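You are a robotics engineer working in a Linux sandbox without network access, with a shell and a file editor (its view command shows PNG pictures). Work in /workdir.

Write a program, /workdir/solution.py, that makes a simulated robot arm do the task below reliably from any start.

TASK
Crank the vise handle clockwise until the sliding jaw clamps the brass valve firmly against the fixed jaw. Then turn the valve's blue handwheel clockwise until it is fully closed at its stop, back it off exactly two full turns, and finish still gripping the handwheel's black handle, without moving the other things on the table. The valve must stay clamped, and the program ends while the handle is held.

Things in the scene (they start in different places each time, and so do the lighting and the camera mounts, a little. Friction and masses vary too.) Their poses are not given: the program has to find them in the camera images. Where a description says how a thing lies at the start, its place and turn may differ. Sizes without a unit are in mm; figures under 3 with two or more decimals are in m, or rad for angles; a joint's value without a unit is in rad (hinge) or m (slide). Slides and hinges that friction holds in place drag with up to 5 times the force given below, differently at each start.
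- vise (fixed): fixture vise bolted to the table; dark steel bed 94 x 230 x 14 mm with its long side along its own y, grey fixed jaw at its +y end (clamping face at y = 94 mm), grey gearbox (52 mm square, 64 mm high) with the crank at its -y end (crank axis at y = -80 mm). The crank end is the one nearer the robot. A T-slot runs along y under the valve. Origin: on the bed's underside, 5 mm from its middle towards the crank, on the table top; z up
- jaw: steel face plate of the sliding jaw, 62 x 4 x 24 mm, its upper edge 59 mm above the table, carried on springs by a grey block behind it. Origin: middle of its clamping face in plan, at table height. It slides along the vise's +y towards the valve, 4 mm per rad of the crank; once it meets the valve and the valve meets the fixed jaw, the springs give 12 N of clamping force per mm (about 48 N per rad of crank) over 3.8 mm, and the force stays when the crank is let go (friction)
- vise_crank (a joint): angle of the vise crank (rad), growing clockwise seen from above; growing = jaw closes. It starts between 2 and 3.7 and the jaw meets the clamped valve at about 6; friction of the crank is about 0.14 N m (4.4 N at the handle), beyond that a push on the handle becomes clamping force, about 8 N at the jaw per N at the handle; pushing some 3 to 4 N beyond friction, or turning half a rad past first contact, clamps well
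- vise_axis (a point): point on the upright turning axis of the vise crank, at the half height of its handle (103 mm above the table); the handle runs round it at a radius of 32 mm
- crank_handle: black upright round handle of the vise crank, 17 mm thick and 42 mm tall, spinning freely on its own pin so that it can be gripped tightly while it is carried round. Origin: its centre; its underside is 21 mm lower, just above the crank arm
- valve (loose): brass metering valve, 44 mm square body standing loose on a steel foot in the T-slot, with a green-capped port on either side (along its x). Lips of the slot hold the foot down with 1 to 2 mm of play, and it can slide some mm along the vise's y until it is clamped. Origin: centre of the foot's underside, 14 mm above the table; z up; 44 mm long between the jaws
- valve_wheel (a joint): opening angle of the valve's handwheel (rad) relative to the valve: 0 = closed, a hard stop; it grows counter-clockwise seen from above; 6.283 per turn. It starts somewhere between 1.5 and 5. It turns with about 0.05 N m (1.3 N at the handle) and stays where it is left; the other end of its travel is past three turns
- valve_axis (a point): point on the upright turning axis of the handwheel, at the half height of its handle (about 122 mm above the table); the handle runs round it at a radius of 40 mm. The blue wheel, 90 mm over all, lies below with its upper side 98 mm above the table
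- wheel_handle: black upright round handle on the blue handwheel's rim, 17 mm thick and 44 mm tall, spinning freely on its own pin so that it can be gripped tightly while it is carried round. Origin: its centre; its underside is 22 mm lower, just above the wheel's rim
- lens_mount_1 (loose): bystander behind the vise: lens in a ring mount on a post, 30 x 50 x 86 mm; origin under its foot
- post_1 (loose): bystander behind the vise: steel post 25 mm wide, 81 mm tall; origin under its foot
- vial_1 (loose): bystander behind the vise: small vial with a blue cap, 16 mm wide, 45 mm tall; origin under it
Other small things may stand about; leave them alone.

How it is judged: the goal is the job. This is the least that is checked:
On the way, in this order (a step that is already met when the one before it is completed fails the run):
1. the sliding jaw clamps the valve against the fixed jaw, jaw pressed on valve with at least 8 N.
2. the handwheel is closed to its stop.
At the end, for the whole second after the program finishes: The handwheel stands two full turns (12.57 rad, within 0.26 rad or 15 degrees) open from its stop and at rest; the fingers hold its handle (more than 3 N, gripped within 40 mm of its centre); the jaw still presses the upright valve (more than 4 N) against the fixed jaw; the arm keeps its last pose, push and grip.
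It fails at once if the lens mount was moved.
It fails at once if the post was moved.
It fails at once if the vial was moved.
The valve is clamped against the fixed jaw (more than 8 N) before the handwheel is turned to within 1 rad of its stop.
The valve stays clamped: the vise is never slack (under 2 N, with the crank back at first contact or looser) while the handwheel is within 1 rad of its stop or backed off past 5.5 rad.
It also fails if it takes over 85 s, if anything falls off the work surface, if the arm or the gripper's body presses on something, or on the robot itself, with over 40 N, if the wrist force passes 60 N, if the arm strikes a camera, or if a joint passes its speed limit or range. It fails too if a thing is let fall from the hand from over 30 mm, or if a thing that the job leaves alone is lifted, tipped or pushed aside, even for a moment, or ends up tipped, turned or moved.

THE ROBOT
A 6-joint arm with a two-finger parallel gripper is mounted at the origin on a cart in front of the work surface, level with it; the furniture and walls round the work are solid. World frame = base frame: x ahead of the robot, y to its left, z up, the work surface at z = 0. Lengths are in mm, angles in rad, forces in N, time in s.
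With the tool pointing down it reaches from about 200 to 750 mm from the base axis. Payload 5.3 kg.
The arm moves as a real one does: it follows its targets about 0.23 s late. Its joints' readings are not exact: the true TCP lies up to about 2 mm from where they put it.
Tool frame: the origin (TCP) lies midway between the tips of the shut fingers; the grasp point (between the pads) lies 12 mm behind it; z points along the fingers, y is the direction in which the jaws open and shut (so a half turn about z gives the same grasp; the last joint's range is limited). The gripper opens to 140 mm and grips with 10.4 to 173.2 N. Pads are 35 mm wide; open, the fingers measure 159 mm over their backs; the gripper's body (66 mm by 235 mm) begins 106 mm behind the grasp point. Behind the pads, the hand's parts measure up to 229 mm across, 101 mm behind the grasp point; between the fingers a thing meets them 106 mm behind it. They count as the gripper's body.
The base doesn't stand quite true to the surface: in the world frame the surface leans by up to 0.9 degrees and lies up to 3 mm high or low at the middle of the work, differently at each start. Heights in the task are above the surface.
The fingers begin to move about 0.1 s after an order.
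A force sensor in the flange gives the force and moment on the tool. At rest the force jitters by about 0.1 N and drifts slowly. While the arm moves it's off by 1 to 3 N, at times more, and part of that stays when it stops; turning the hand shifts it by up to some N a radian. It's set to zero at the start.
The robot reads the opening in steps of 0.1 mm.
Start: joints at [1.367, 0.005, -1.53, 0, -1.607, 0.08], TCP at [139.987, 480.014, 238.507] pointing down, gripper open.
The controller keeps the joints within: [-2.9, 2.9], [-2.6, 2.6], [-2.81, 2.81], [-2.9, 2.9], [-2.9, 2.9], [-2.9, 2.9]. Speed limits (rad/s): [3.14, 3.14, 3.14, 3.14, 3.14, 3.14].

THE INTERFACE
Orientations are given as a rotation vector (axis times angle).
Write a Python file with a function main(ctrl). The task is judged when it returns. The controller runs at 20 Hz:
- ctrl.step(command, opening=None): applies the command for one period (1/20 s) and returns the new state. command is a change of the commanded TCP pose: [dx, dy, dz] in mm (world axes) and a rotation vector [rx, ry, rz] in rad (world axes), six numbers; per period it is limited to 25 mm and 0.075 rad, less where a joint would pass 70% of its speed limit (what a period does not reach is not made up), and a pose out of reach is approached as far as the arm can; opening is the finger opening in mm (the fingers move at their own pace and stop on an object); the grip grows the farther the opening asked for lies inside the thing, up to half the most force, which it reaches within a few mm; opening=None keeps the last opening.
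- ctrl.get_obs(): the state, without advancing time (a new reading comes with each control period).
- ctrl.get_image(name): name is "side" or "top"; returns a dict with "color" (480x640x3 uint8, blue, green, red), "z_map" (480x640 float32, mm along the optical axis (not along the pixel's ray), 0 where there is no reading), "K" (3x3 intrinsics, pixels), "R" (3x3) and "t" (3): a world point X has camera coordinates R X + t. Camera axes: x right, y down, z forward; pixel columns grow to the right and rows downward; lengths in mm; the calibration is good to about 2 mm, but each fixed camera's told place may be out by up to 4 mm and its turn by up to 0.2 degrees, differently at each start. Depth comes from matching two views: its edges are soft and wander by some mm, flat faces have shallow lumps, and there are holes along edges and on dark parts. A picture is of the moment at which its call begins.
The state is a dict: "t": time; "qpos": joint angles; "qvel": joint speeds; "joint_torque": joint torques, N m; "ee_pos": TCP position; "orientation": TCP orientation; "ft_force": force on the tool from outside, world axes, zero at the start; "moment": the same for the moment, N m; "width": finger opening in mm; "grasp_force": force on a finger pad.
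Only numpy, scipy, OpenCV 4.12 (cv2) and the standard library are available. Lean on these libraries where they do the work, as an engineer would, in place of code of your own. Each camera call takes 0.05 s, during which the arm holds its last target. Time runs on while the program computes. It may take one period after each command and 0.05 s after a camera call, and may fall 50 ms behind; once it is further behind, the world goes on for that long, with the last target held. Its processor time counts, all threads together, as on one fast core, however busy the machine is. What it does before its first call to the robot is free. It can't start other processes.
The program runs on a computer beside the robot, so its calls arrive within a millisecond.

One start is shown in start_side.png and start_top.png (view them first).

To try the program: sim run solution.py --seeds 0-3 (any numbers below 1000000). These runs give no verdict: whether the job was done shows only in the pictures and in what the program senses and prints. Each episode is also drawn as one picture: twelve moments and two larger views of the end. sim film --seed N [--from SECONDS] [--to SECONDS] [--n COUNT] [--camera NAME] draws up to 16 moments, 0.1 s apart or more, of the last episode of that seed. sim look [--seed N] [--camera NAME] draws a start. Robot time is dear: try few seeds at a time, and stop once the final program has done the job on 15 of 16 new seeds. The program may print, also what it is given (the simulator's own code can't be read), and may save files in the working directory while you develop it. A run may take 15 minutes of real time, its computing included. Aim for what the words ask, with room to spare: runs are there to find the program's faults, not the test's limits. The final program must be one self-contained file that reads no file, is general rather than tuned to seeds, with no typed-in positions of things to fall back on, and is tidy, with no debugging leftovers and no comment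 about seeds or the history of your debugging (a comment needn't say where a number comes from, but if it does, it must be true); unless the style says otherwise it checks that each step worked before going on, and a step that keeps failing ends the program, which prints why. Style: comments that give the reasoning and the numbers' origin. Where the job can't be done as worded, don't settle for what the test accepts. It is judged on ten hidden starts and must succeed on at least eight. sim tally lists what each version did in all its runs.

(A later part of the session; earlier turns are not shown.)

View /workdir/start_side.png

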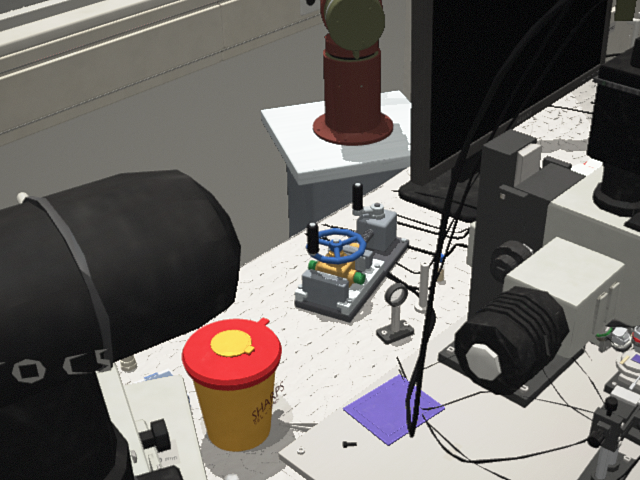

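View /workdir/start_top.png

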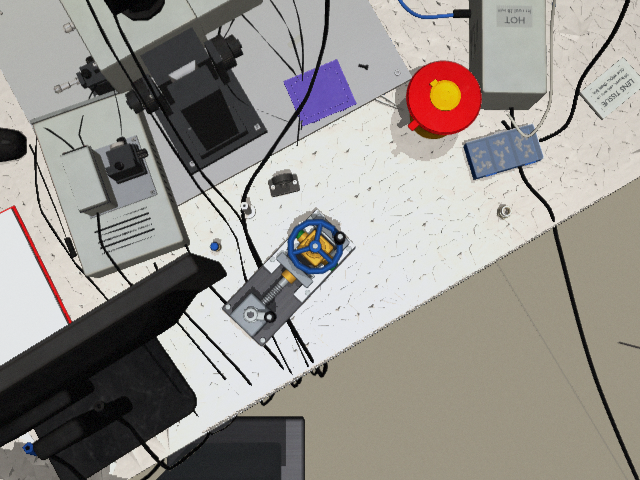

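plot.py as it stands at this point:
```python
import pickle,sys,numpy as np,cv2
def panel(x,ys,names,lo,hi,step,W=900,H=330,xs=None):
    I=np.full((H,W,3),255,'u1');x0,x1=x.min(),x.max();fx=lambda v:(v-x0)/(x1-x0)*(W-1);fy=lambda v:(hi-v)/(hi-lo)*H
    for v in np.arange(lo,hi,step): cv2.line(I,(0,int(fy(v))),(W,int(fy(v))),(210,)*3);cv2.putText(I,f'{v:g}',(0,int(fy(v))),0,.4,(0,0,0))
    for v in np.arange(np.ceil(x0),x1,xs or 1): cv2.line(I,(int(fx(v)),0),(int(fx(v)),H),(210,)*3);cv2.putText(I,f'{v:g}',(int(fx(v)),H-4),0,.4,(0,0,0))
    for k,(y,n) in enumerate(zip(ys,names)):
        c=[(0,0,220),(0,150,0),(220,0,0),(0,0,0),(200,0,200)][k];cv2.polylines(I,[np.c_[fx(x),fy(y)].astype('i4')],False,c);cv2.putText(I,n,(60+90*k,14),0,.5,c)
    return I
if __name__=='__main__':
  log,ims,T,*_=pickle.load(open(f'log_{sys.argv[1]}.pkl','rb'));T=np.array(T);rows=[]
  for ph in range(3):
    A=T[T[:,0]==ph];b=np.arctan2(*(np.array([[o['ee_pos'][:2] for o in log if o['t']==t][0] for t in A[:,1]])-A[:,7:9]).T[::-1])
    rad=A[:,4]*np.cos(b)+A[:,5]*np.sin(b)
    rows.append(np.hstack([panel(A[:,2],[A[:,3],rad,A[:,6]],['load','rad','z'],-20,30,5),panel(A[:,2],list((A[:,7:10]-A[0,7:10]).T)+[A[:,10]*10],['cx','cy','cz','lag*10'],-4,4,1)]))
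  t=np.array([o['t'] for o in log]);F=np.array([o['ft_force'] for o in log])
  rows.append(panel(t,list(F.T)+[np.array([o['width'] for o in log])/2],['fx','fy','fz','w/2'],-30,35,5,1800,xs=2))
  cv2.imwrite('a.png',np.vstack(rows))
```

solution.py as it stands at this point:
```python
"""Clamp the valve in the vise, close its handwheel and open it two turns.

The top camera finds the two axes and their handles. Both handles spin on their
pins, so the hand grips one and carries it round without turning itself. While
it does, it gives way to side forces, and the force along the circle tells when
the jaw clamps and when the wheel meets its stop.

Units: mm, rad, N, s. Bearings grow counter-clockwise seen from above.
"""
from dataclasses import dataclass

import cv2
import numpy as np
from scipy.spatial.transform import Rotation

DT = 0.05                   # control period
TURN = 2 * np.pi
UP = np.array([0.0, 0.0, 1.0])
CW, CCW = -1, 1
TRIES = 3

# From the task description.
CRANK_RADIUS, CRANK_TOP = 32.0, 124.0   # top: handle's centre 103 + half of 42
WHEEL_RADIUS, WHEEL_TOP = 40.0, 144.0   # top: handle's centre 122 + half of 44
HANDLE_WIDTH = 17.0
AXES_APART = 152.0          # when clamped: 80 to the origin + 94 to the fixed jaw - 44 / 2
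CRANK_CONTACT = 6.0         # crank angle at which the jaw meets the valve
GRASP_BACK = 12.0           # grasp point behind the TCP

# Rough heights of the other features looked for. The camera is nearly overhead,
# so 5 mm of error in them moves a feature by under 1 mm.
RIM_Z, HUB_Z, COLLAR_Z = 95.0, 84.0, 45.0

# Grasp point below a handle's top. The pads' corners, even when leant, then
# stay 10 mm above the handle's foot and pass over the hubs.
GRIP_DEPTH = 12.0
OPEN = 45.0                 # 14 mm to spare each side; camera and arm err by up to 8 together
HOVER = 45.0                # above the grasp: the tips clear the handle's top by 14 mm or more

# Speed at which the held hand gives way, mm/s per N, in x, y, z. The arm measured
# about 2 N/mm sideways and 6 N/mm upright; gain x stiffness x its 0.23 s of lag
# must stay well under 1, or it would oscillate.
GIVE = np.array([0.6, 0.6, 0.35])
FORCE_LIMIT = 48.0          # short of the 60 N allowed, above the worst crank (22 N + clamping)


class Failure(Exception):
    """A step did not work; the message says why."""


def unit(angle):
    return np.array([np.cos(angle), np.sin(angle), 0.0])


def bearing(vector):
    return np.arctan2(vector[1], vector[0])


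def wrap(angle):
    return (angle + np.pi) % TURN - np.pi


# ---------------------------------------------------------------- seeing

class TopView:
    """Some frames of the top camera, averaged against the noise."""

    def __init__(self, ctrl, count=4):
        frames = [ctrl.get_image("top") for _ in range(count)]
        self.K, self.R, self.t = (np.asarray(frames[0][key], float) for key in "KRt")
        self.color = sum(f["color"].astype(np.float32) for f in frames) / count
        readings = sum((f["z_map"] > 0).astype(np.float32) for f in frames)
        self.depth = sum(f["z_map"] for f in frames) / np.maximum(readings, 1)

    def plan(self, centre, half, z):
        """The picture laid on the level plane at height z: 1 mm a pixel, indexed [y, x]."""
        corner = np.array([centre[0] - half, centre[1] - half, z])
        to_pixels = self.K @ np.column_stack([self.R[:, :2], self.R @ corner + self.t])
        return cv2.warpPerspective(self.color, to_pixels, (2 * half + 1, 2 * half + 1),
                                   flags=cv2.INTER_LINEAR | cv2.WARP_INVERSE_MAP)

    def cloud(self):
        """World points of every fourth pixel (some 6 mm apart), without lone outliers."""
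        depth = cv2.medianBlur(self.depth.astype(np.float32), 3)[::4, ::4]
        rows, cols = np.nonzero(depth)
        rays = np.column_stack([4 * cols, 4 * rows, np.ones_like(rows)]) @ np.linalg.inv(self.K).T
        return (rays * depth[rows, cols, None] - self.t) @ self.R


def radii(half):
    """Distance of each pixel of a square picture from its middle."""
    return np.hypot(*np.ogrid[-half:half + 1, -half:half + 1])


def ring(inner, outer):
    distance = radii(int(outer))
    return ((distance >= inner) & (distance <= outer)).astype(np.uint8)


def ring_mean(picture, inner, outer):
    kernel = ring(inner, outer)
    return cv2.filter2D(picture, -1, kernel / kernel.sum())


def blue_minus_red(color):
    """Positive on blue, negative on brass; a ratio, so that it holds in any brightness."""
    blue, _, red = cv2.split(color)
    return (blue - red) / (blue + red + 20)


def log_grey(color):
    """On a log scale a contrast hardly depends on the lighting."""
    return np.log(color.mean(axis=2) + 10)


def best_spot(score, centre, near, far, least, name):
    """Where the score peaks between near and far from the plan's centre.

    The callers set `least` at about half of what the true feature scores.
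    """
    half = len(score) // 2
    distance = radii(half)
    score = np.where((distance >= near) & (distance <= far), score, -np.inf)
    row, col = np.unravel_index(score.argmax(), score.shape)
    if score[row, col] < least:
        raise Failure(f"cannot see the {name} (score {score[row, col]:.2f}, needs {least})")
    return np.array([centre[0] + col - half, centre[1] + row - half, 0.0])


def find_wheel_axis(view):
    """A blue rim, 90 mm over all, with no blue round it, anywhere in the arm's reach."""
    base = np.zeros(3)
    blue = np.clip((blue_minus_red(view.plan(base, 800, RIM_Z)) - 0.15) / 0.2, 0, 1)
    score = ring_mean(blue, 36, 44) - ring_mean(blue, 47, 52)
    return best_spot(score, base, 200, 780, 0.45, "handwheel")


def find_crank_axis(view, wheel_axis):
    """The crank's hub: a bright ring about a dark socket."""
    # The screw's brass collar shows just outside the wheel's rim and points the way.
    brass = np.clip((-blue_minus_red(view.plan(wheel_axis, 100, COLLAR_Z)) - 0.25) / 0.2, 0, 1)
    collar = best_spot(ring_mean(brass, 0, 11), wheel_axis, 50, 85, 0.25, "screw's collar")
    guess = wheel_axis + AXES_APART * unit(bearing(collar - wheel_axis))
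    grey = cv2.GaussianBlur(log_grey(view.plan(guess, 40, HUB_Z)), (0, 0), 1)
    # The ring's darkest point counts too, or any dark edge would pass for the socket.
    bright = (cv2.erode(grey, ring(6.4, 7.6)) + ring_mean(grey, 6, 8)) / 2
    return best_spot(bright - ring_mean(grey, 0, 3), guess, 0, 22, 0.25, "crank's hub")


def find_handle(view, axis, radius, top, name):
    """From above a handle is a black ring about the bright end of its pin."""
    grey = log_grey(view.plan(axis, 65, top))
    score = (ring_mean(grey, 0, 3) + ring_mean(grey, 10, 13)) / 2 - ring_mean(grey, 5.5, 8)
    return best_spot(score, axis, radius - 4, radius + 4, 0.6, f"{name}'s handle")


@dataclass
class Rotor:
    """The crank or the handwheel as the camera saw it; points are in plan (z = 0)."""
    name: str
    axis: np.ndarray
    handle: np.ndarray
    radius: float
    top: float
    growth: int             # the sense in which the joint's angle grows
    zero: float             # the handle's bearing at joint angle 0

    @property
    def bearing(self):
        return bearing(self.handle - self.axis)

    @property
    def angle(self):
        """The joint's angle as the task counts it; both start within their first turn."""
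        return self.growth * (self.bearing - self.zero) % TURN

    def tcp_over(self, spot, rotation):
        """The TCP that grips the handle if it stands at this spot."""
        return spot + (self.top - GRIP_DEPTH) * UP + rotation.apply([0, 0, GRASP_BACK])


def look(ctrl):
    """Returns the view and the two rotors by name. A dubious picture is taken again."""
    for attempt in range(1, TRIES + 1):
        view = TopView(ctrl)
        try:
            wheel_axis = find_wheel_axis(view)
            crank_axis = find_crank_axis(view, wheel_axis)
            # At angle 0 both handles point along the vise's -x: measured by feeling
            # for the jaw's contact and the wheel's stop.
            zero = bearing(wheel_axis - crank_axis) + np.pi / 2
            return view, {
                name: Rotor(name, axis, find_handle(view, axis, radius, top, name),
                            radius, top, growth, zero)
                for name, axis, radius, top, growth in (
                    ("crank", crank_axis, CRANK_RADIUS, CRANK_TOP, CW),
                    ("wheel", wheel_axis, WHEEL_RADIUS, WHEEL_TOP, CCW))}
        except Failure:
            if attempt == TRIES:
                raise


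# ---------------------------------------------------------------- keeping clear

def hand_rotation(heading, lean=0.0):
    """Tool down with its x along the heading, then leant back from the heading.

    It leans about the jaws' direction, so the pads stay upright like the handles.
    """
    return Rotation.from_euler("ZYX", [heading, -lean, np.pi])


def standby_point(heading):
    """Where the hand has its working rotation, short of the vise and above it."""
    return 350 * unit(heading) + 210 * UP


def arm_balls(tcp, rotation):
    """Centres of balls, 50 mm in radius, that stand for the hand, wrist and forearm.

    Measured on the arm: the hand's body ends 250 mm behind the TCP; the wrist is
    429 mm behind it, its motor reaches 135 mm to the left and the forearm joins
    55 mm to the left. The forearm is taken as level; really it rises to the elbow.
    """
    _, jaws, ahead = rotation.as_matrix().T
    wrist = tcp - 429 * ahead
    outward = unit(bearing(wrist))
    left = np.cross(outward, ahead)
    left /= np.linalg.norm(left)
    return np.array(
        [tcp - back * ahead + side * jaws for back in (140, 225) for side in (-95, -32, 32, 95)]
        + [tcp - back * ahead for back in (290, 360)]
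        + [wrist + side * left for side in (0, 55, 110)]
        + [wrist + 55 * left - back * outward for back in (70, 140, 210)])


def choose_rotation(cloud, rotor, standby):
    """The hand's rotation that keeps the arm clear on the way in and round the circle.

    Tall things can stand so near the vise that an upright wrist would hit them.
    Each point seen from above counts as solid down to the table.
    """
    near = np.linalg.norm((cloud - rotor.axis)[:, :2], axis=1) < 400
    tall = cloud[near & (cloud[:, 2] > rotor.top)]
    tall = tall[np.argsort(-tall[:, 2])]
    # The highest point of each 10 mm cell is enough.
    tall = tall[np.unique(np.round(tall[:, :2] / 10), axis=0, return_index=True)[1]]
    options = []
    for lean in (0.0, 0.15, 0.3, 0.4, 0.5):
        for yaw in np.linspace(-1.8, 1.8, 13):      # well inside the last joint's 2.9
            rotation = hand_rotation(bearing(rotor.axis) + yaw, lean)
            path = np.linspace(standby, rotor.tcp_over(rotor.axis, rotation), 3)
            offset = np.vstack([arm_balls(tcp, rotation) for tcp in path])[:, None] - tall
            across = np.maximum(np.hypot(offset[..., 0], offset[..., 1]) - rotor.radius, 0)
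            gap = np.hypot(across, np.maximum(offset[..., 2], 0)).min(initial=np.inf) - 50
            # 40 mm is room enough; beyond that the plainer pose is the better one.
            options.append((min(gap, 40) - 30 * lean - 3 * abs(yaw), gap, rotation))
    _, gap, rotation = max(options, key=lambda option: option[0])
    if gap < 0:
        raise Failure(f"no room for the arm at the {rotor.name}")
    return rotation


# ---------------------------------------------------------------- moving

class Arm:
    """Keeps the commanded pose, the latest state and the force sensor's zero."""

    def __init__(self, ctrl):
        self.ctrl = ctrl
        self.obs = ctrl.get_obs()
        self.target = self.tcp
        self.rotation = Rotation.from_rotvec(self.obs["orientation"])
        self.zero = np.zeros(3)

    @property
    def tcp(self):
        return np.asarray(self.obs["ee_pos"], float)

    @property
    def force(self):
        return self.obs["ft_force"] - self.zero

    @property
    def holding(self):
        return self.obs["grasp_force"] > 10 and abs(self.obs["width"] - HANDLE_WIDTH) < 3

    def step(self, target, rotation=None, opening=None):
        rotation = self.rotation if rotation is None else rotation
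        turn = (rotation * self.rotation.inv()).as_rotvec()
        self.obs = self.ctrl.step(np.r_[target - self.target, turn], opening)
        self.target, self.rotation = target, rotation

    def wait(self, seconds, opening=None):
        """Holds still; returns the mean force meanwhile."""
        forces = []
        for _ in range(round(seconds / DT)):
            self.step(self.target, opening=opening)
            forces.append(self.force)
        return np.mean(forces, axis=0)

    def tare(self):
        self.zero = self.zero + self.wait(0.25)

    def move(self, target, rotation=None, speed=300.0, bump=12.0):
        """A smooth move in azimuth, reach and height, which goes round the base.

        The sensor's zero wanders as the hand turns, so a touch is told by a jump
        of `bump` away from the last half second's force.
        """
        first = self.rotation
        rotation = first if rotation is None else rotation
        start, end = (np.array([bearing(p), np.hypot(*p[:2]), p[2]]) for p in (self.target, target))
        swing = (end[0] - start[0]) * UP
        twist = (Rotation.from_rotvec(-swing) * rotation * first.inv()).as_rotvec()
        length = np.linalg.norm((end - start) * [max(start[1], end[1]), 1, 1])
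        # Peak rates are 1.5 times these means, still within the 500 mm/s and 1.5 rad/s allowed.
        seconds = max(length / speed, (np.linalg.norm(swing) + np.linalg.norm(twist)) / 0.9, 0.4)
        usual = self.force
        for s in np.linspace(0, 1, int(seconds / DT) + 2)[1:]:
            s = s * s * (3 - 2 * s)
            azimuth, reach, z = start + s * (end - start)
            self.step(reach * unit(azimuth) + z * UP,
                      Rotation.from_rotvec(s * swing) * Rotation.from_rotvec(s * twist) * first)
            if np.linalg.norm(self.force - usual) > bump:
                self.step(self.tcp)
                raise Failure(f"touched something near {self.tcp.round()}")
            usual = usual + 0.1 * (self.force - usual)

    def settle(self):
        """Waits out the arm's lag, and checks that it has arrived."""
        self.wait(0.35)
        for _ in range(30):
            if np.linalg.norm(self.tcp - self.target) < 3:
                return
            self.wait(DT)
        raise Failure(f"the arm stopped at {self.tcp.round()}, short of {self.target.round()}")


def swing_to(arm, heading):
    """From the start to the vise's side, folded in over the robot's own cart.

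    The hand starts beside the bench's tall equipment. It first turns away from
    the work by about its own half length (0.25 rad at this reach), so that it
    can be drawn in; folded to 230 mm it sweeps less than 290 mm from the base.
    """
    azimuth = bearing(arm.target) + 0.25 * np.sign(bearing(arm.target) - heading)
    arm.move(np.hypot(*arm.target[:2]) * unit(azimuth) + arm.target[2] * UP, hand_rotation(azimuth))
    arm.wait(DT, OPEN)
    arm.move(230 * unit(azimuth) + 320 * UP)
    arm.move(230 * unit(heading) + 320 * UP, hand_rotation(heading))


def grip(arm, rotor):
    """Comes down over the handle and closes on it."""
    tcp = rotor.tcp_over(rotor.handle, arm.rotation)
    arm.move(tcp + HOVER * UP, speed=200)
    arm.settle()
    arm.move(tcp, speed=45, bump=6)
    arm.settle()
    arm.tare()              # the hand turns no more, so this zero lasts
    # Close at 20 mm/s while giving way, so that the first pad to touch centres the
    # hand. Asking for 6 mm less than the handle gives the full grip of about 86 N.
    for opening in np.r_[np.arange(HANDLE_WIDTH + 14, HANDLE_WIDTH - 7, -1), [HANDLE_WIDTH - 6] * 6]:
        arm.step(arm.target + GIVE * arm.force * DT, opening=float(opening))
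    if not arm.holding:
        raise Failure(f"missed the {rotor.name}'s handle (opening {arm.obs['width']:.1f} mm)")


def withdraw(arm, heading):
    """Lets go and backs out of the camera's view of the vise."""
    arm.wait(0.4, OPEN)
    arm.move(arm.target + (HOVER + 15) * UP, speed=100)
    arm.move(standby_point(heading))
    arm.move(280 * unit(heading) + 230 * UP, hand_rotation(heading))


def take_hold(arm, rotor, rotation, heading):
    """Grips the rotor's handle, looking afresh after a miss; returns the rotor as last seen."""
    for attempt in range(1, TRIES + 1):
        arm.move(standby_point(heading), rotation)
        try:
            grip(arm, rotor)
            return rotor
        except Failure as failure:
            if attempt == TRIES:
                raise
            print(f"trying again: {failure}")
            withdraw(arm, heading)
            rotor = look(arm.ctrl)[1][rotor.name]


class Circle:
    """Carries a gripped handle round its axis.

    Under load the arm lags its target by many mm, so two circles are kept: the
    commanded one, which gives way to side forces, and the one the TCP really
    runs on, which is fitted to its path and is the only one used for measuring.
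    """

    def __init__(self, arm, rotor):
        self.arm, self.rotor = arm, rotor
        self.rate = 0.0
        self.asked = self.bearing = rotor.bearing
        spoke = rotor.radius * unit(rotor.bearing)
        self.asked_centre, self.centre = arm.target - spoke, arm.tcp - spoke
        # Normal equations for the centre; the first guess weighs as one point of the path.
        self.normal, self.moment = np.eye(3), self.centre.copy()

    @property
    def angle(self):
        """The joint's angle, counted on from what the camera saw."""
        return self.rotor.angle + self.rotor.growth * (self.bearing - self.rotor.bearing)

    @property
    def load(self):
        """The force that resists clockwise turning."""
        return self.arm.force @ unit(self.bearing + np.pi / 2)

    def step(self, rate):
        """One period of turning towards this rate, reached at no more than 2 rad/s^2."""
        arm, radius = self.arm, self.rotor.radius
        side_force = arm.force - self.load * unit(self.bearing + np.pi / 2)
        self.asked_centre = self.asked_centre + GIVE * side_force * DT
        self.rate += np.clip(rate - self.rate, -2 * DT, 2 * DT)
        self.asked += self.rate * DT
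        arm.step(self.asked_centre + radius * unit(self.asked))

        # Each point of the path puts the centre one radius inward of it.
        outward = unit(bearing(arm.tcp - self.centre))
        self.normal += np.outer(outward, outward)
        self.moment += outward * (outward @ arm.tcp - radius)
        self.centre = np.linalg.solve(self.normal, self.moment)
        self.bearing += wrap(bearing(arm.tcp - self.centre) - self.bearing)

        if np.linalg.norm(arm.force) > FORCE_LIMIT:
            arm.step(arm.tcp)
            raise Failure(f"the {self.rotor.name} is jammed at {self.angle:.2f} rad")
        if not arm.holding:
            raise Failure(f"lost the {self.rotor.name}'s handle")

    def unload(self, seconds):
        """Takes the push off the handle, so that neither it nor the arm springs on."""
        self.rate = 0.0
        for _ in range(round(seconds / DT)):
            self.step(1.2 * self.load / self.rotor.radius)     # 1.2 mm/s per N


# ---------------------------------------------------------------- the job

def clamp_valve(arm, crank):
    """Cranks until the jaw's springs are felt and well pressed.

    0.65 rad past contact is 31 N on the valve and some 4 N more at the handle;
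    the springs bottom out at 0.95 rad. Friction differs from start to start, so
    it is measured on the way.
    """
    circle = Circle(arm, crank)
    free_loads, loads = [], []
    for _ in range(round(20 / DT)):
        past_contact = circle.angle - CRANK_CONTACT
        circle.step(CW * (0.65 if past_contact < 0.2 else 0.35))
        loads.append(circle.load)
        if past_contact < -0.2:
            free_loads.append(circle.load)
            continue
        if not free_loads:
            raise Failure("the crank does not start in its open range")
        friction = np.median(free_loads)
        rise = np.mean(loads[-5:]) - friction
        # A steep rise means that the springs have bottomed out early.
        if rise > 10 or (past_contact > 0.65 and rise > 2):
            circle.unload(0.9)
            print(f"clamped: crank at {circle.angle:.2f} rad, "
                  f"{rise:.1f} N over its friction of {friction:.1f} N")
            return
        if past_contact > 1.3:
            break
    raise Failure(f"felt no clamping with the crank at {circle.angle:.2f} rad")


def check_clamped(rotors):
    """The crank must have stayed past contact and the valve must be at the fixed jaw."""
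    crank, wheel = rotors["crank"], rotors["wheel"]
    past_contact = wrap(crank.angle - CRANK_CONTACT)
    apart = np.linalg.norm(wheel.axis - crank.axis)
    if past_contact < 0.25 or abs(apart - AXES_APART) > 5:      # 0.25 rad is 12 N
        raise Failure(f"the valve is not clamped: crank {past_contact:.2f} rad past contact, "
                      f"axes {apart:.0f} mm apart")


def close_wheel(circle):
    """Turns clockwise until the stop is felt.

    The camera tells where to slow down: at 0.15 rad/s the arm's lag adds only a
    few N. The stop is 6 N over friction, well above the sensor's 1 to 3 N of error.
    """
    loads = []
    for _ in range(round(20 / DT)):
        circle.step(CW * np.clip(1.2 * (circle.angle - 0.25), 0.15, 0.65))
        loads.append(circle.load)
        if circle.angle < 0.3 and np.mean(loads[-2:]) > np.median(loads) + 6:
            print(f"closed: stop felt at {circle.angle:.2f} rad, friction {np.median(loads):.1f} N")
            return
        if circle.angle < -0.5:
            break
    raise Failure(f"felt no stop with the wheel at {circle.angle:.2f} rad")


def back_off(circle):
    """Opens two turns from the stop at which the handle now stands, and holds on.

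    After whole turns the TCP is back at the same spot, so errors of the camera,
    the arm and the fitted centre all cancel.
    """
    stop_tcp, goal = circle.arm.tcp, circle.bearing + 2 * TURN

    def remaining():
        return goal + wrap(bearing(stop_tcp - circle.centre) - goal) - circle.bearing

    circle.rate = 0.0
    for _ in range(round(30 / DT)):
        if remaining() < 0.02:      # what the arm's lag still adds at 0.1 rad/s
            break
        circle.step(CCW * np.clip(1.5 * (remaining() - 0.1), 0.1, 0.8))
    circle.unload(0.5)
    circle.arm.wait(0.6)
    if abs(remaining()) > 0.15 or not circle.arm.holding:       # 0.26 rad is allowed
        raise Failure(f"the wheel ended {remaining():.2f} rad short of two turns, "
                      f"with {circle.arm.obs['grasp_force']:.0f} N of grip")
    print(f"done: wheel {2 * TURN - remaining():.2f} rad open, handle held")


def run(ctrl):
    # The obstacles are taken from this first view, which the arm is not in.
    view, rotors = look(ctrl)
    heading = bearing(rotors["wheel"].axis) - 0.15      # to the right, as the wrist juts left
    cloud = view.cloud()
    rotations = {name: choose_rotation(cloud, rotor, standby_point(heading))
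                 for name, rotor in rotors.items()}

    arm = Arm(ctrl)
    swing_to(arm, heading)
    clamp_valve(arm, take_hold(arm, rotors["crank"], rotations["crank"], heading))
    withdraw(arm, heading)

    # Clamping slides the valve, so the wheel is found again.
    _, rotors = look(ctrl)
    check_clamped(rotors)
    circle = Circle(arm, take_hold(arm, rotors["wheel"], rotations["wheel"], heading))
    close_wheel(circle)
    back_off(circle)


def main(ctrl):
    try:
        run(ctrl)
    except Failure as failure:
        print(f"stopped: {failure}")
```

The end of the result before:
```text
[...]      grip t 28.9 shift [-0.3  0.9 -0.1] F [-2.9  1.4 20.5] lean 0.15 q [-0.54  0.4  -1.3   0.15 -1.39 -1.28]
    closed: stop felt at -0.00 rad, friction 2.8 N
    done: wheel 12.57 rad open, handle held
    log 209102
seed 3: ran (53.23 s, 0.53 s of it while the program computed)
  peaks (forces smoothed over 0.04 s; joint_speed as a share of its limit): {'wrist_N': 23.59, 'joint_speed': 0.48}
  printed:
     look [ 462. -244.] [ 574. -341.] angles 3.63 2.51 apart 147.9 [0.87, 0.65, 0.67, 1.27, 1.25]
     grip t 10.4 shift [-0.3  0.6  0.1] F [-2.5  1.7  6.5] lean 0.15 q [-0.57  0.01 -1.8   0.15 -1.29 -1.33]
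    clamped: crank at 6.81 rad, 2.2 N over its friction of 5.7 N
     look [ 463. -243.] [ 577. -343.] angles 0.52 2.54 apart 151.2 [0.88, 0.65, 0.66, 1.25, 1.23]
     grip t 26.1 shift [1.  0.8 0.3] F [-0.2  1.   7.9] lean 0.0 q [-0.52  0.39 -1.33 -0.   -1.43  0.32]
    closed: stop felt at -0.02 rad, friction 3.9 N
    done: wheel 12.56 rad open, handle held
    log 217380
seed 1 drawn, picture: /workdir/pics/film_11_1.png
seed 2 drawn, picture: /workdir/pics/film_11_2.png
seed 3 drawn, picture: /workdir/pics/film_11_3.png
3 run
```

```bash
cd /workdir; python3 plot.py 217380; cp a.png b.png; python3 plot.py 209102
```

View /workdir/b.png

View /workdir/a.png

View /workdir/pics/film_11_3.png

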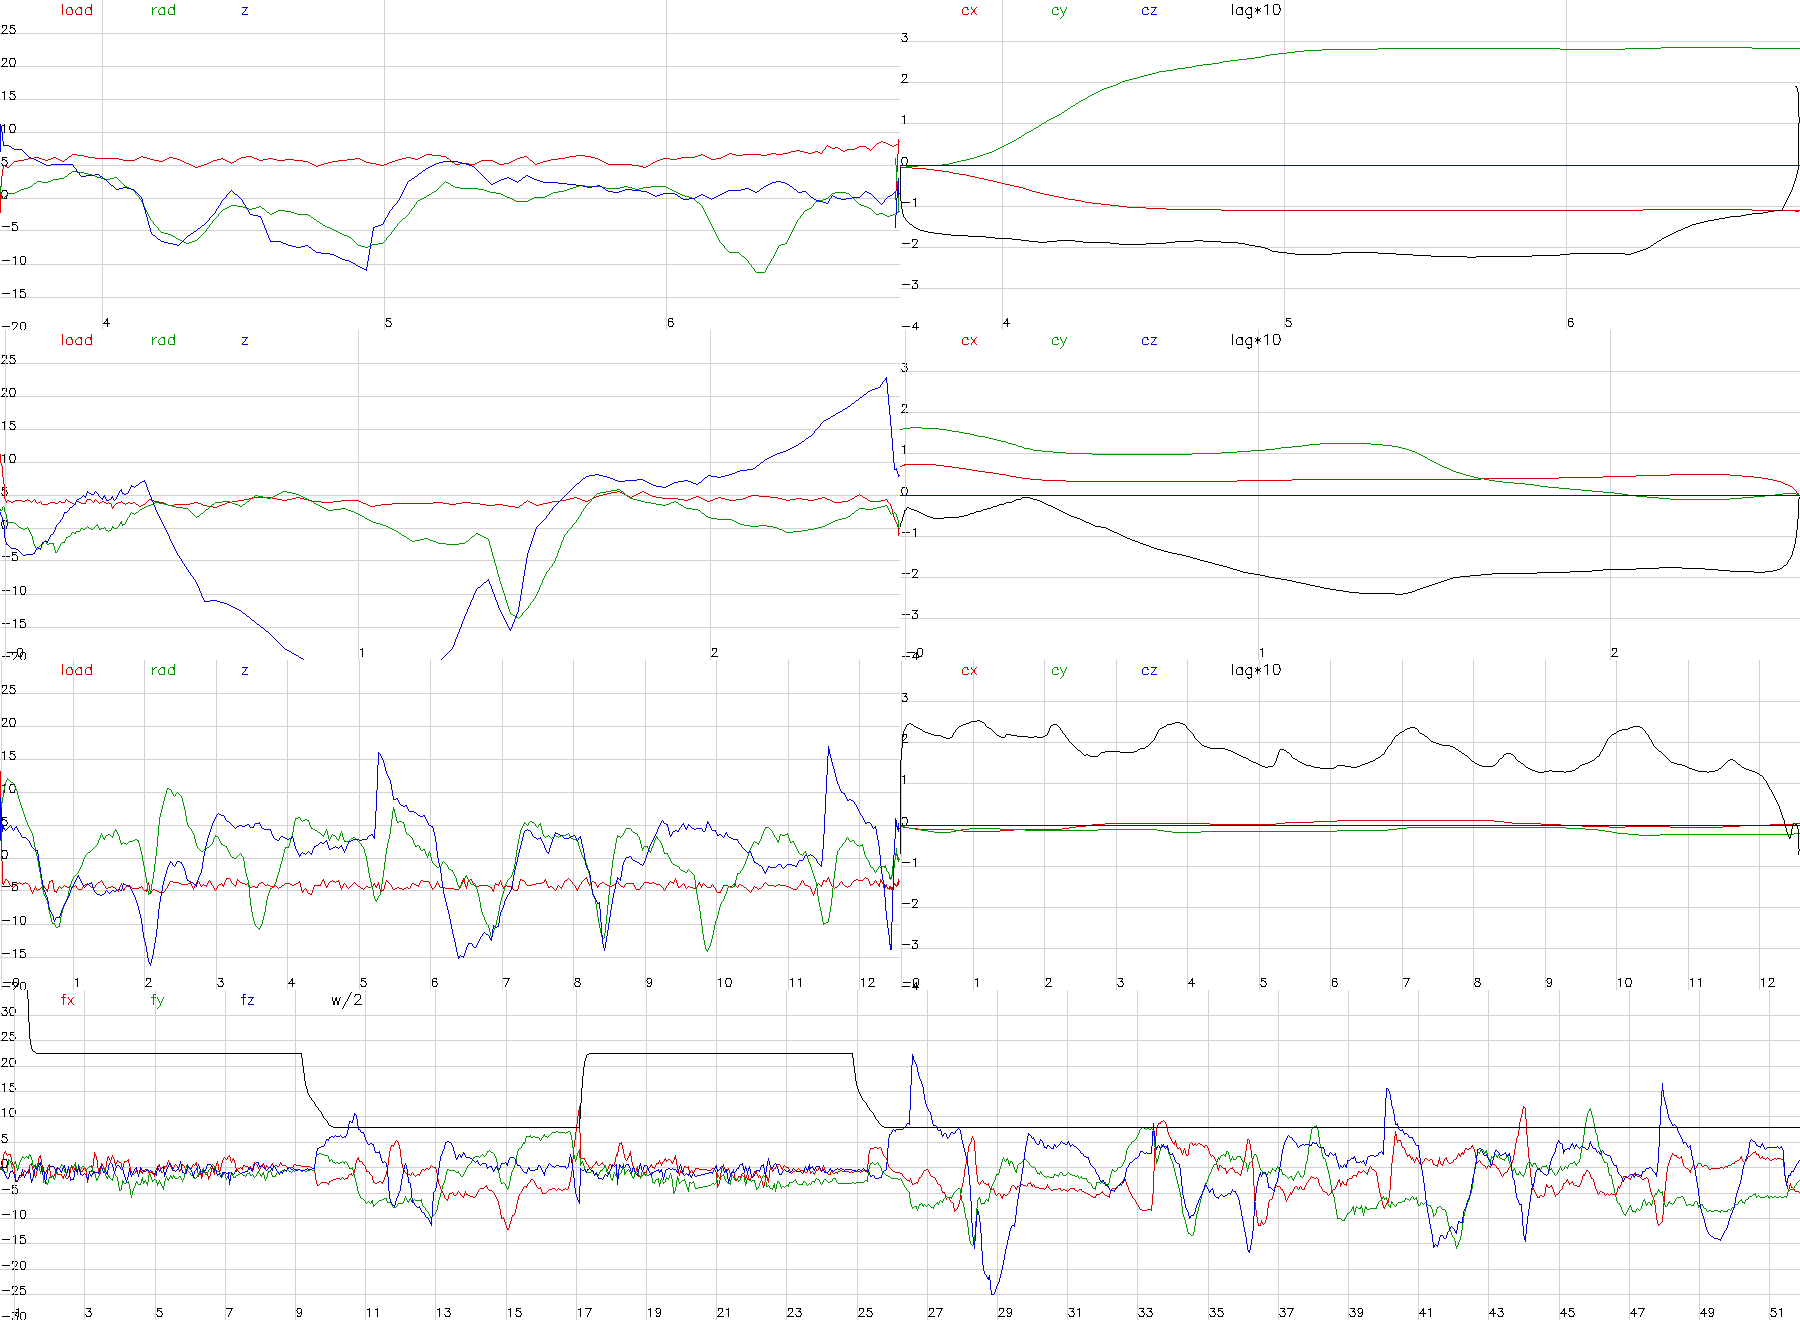

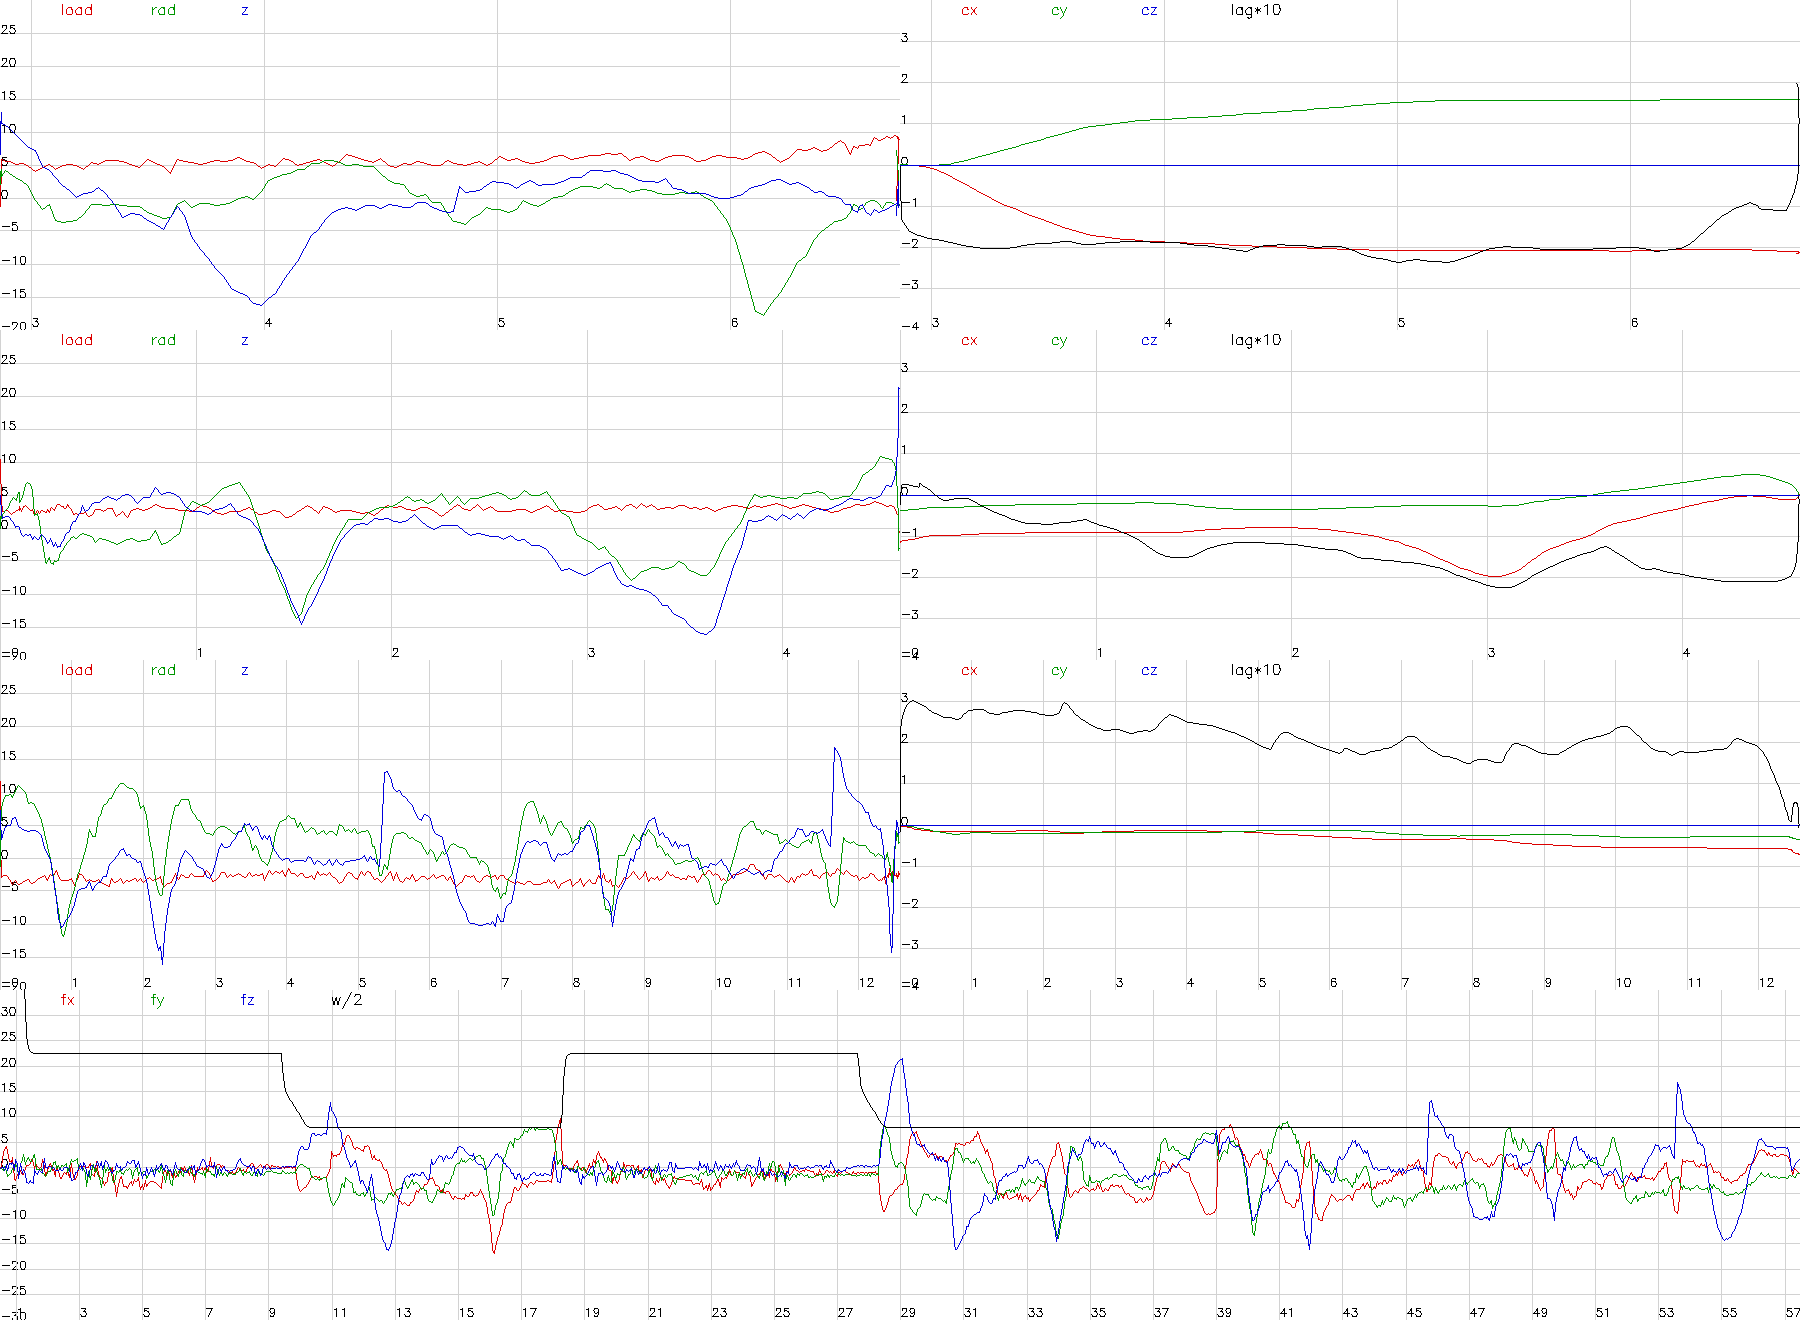

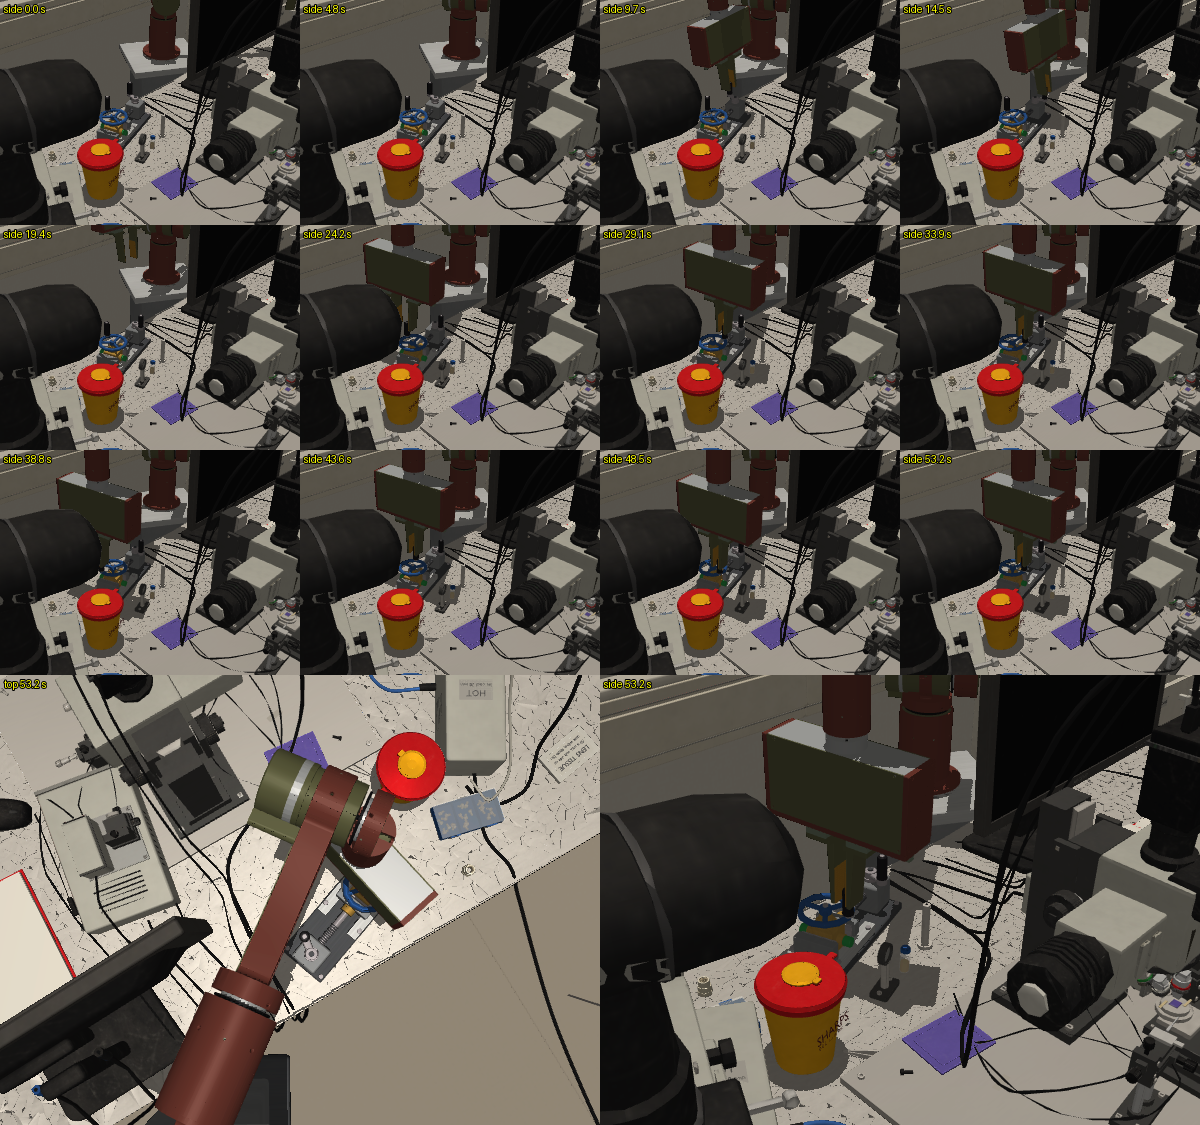

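```bash
cd /workdir; python3 - <<'E'
s=open('solution.py').read()
a=s.index('    def unload(');b=s.index('# ---------------------------------------------------------------- the job')
s=s[:a]+'''    def halt(self):
        """Stops turning, and gives way for half a second more while the arm catches up."""
        self.rate = 0.0
        for _ in range(round(0.5 / DT)):
            self.step(0.0)


'''+s[b:]
s=s.replace('circle.unload(0.9)','circle.halt()').replace('circle.unload(0.5)','circle.halt()')
s=s.replace("friction = np.median(free_loads)","friction = np.median(free_loads[-25:])      # recent: the sensor's error depends on direction")
s=s.replace("np.array([0.6, 0.6, 0.35])","np.array([0.7, 0.7, 0.5])").replace("must stay well under 1","must stay under 1")
s=s.replace("(0.65 if past_contact < 0.2 else 0.35)","(0.55 if past_contact < 0.2 else 0.35)").replace("0.15, 0.65))","0.15, 0.55))").replace("0.1, 0.8))","0.1, 0.65))")
open('solution.py','w').write(s)
w=open('wrap.txt').read()
w=w.replace("    try: _main(W())\n","""    try:
        _main(W());n=len(log)
        for _ in range(20): W().step(np.zeros(6))
        P=np.array([o['ee_pos'] for o in log]);t=np.array([o['t'] for o in log]);T=np.array(TRACE);m=t>=T[T[:,0]>0][0,1]
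        print(' after: drift',(P[-1]-P[n-1]).round(2),'grip',round(log[-1]['grasp_force']),'z range on wheel',(P[m,2].min()-P[m,2][0]).round(2),(P[m,2].max()-P[m,2][0]).round(2),'Fz',T[T[:,0]>0,6].min().round(),T[T[:,0]>0,6].max().round())
""").replace("np.arccos(-arm.rotation.as_matrix()[2,2])","np.arccos(min(1,-arm.rotation.as_matrix()[2,2]))")
open('wrap.txt','w').write(w)
E
cat solution.py wrap.txt > dev.py; sim run dev.py --seeds 3-5; python3 plot.py 217380
```

View /workdir/a.png

```text
seed 3: ran (58.03 s, 0.53 s of it while the program computed)
  peaks (forces smoothed over 0.04 s; joint_speed as a share of its limit): {'wrist_N': 21.28, 'joint_speed': 0.48}
  printed:
     look [ 462. -244.] [ 574. -341.] angles 3.63 2.51 apart 147.9 [0.87, 0.65, 0.67, 1.27, 1.25]
     grip t 10.4 shift [-0.3  0.6  0.1] F [-2.5  1.7  6.5] lean 0.15 q [-0.57  0.01 -1.8   0.15 -1.29 -1.33]
    clamped: crank at 6.76 rad, 2.0 N over its friction of 5.8 N
     look [ 462. -244.] [ 577. -343.] angles 0.48 2.53 apart 151.3 [0.88, 0.65, 0.66, 1.26, 1.23]
     grip t 26.1 shift [1.1 1.1 0.3] F [-0.8  0.6  7.9] lean 0.0 q [-0.52  0.39 -1.33 -0.   -1.43  0.32]
    closed: stop felt at -0.02 rad, friction 4.0 N
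    done: wheel 12.57 rad open, handle held
     after: drift [-0.02  0.02  0.05] grip 86 z range on wheel -0.24 2.36 Fz -20.0 20.0
    log 217380
seed 4: ran (57.43 s, 0.57 s of it while the program computed)
  peaks (forces smoothed over 0.04 s; joint_speed as a share of its limit): {'wrist_N': 18.12, 'joint_speed': 0.55}
  printed:
     look [ 423. -200.] [ 515. -315.] angles 3.1 1.95 apart 147.8 [0.88, 0.64, 0.7, 1.47, 1.46]
     grip t 10.0 shift [ 0.6 -0.3  0.1] F [-2.9 -7.3 15.9] lean 0.3 q [-0.67 -0.21 -2.01  0.29 -1.22 -1.21]
    clamped: crank at 6.75 rad, 2.9 N over its friction of 5.2 N
     look [ 423. -199.] [ 518. -318.] angles 0.49 1.94 apart 152.1 [0.88, 0.66, 0.7, 1.47, 1.44]
     grip t 26.3 shift [0.8 0.6 0.3] F [-0.4  0.2  8.9] lean 0.0 q [-0.48  0.2  -1.56 -0.   -1.38  0.37]
    closed: stop felt at -0.01 rad, friction 6.1 N
    done: wheel 12.57 rad open, handle held
     after: drift [ 0.01  0.01 -0.  ] grip 87 z range on wheel -0.66 0.65 Fz -11.0 14.0
    log 217725
seed 5: ran (67.48 s, 0.58 s of it while the program computed)
  peaks (forces smoothed over 0.04 s; joint_speed as a share of its limit): {'wrist_N': 18.07, 'joint_speed': 0.59}
  printed:
     look [ 439. -122.] [ 538. -230.] angles 2.46 4.56 apart 147.0 [0.87, 0.65, 0.76, 1.29, 1.33]
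     grip t 10.3 shift [0.2 0.4 0.5] F [ 0.8 -0.7  0.1] lean 0.5 q [-0.71 -0.06 -1.93  0.51 -1.35 -1.78]
    clamped: crank at 6.77 rad, 3.3 N over its friction of 5.3 N
     look [ 438. -122.] [ 541. -233.] angles 0.53 4.55 apart 151.3 [0.86, 0.62, 0.71, 1.33, 1.41]
     grip t 30.2 shift [ 2.4 -0.5  0.1] F [-3.3  2.4 15.1] lean 0.15 q [-0.47  0.39 -1.32  0.15 -1.48 -1.89]
    closed: stop felt at -0.02 rad, friction 6.0 N
    done: wheel 12.58 rad open, handle held
     after: drift [-0.03 -0.01 -0.01] grip 87 z range on wheel 0.0 2.5 Fz -15.0 15.0
    log 218272
seed 3 drawn, picture: /workdir/pics/film_14_3.png
seed 4 drawn, picture: /workdir/pics/film_14_4.png
seed 5 drawn, picture: /workdir/pics/film_14_5.png
3 run
```

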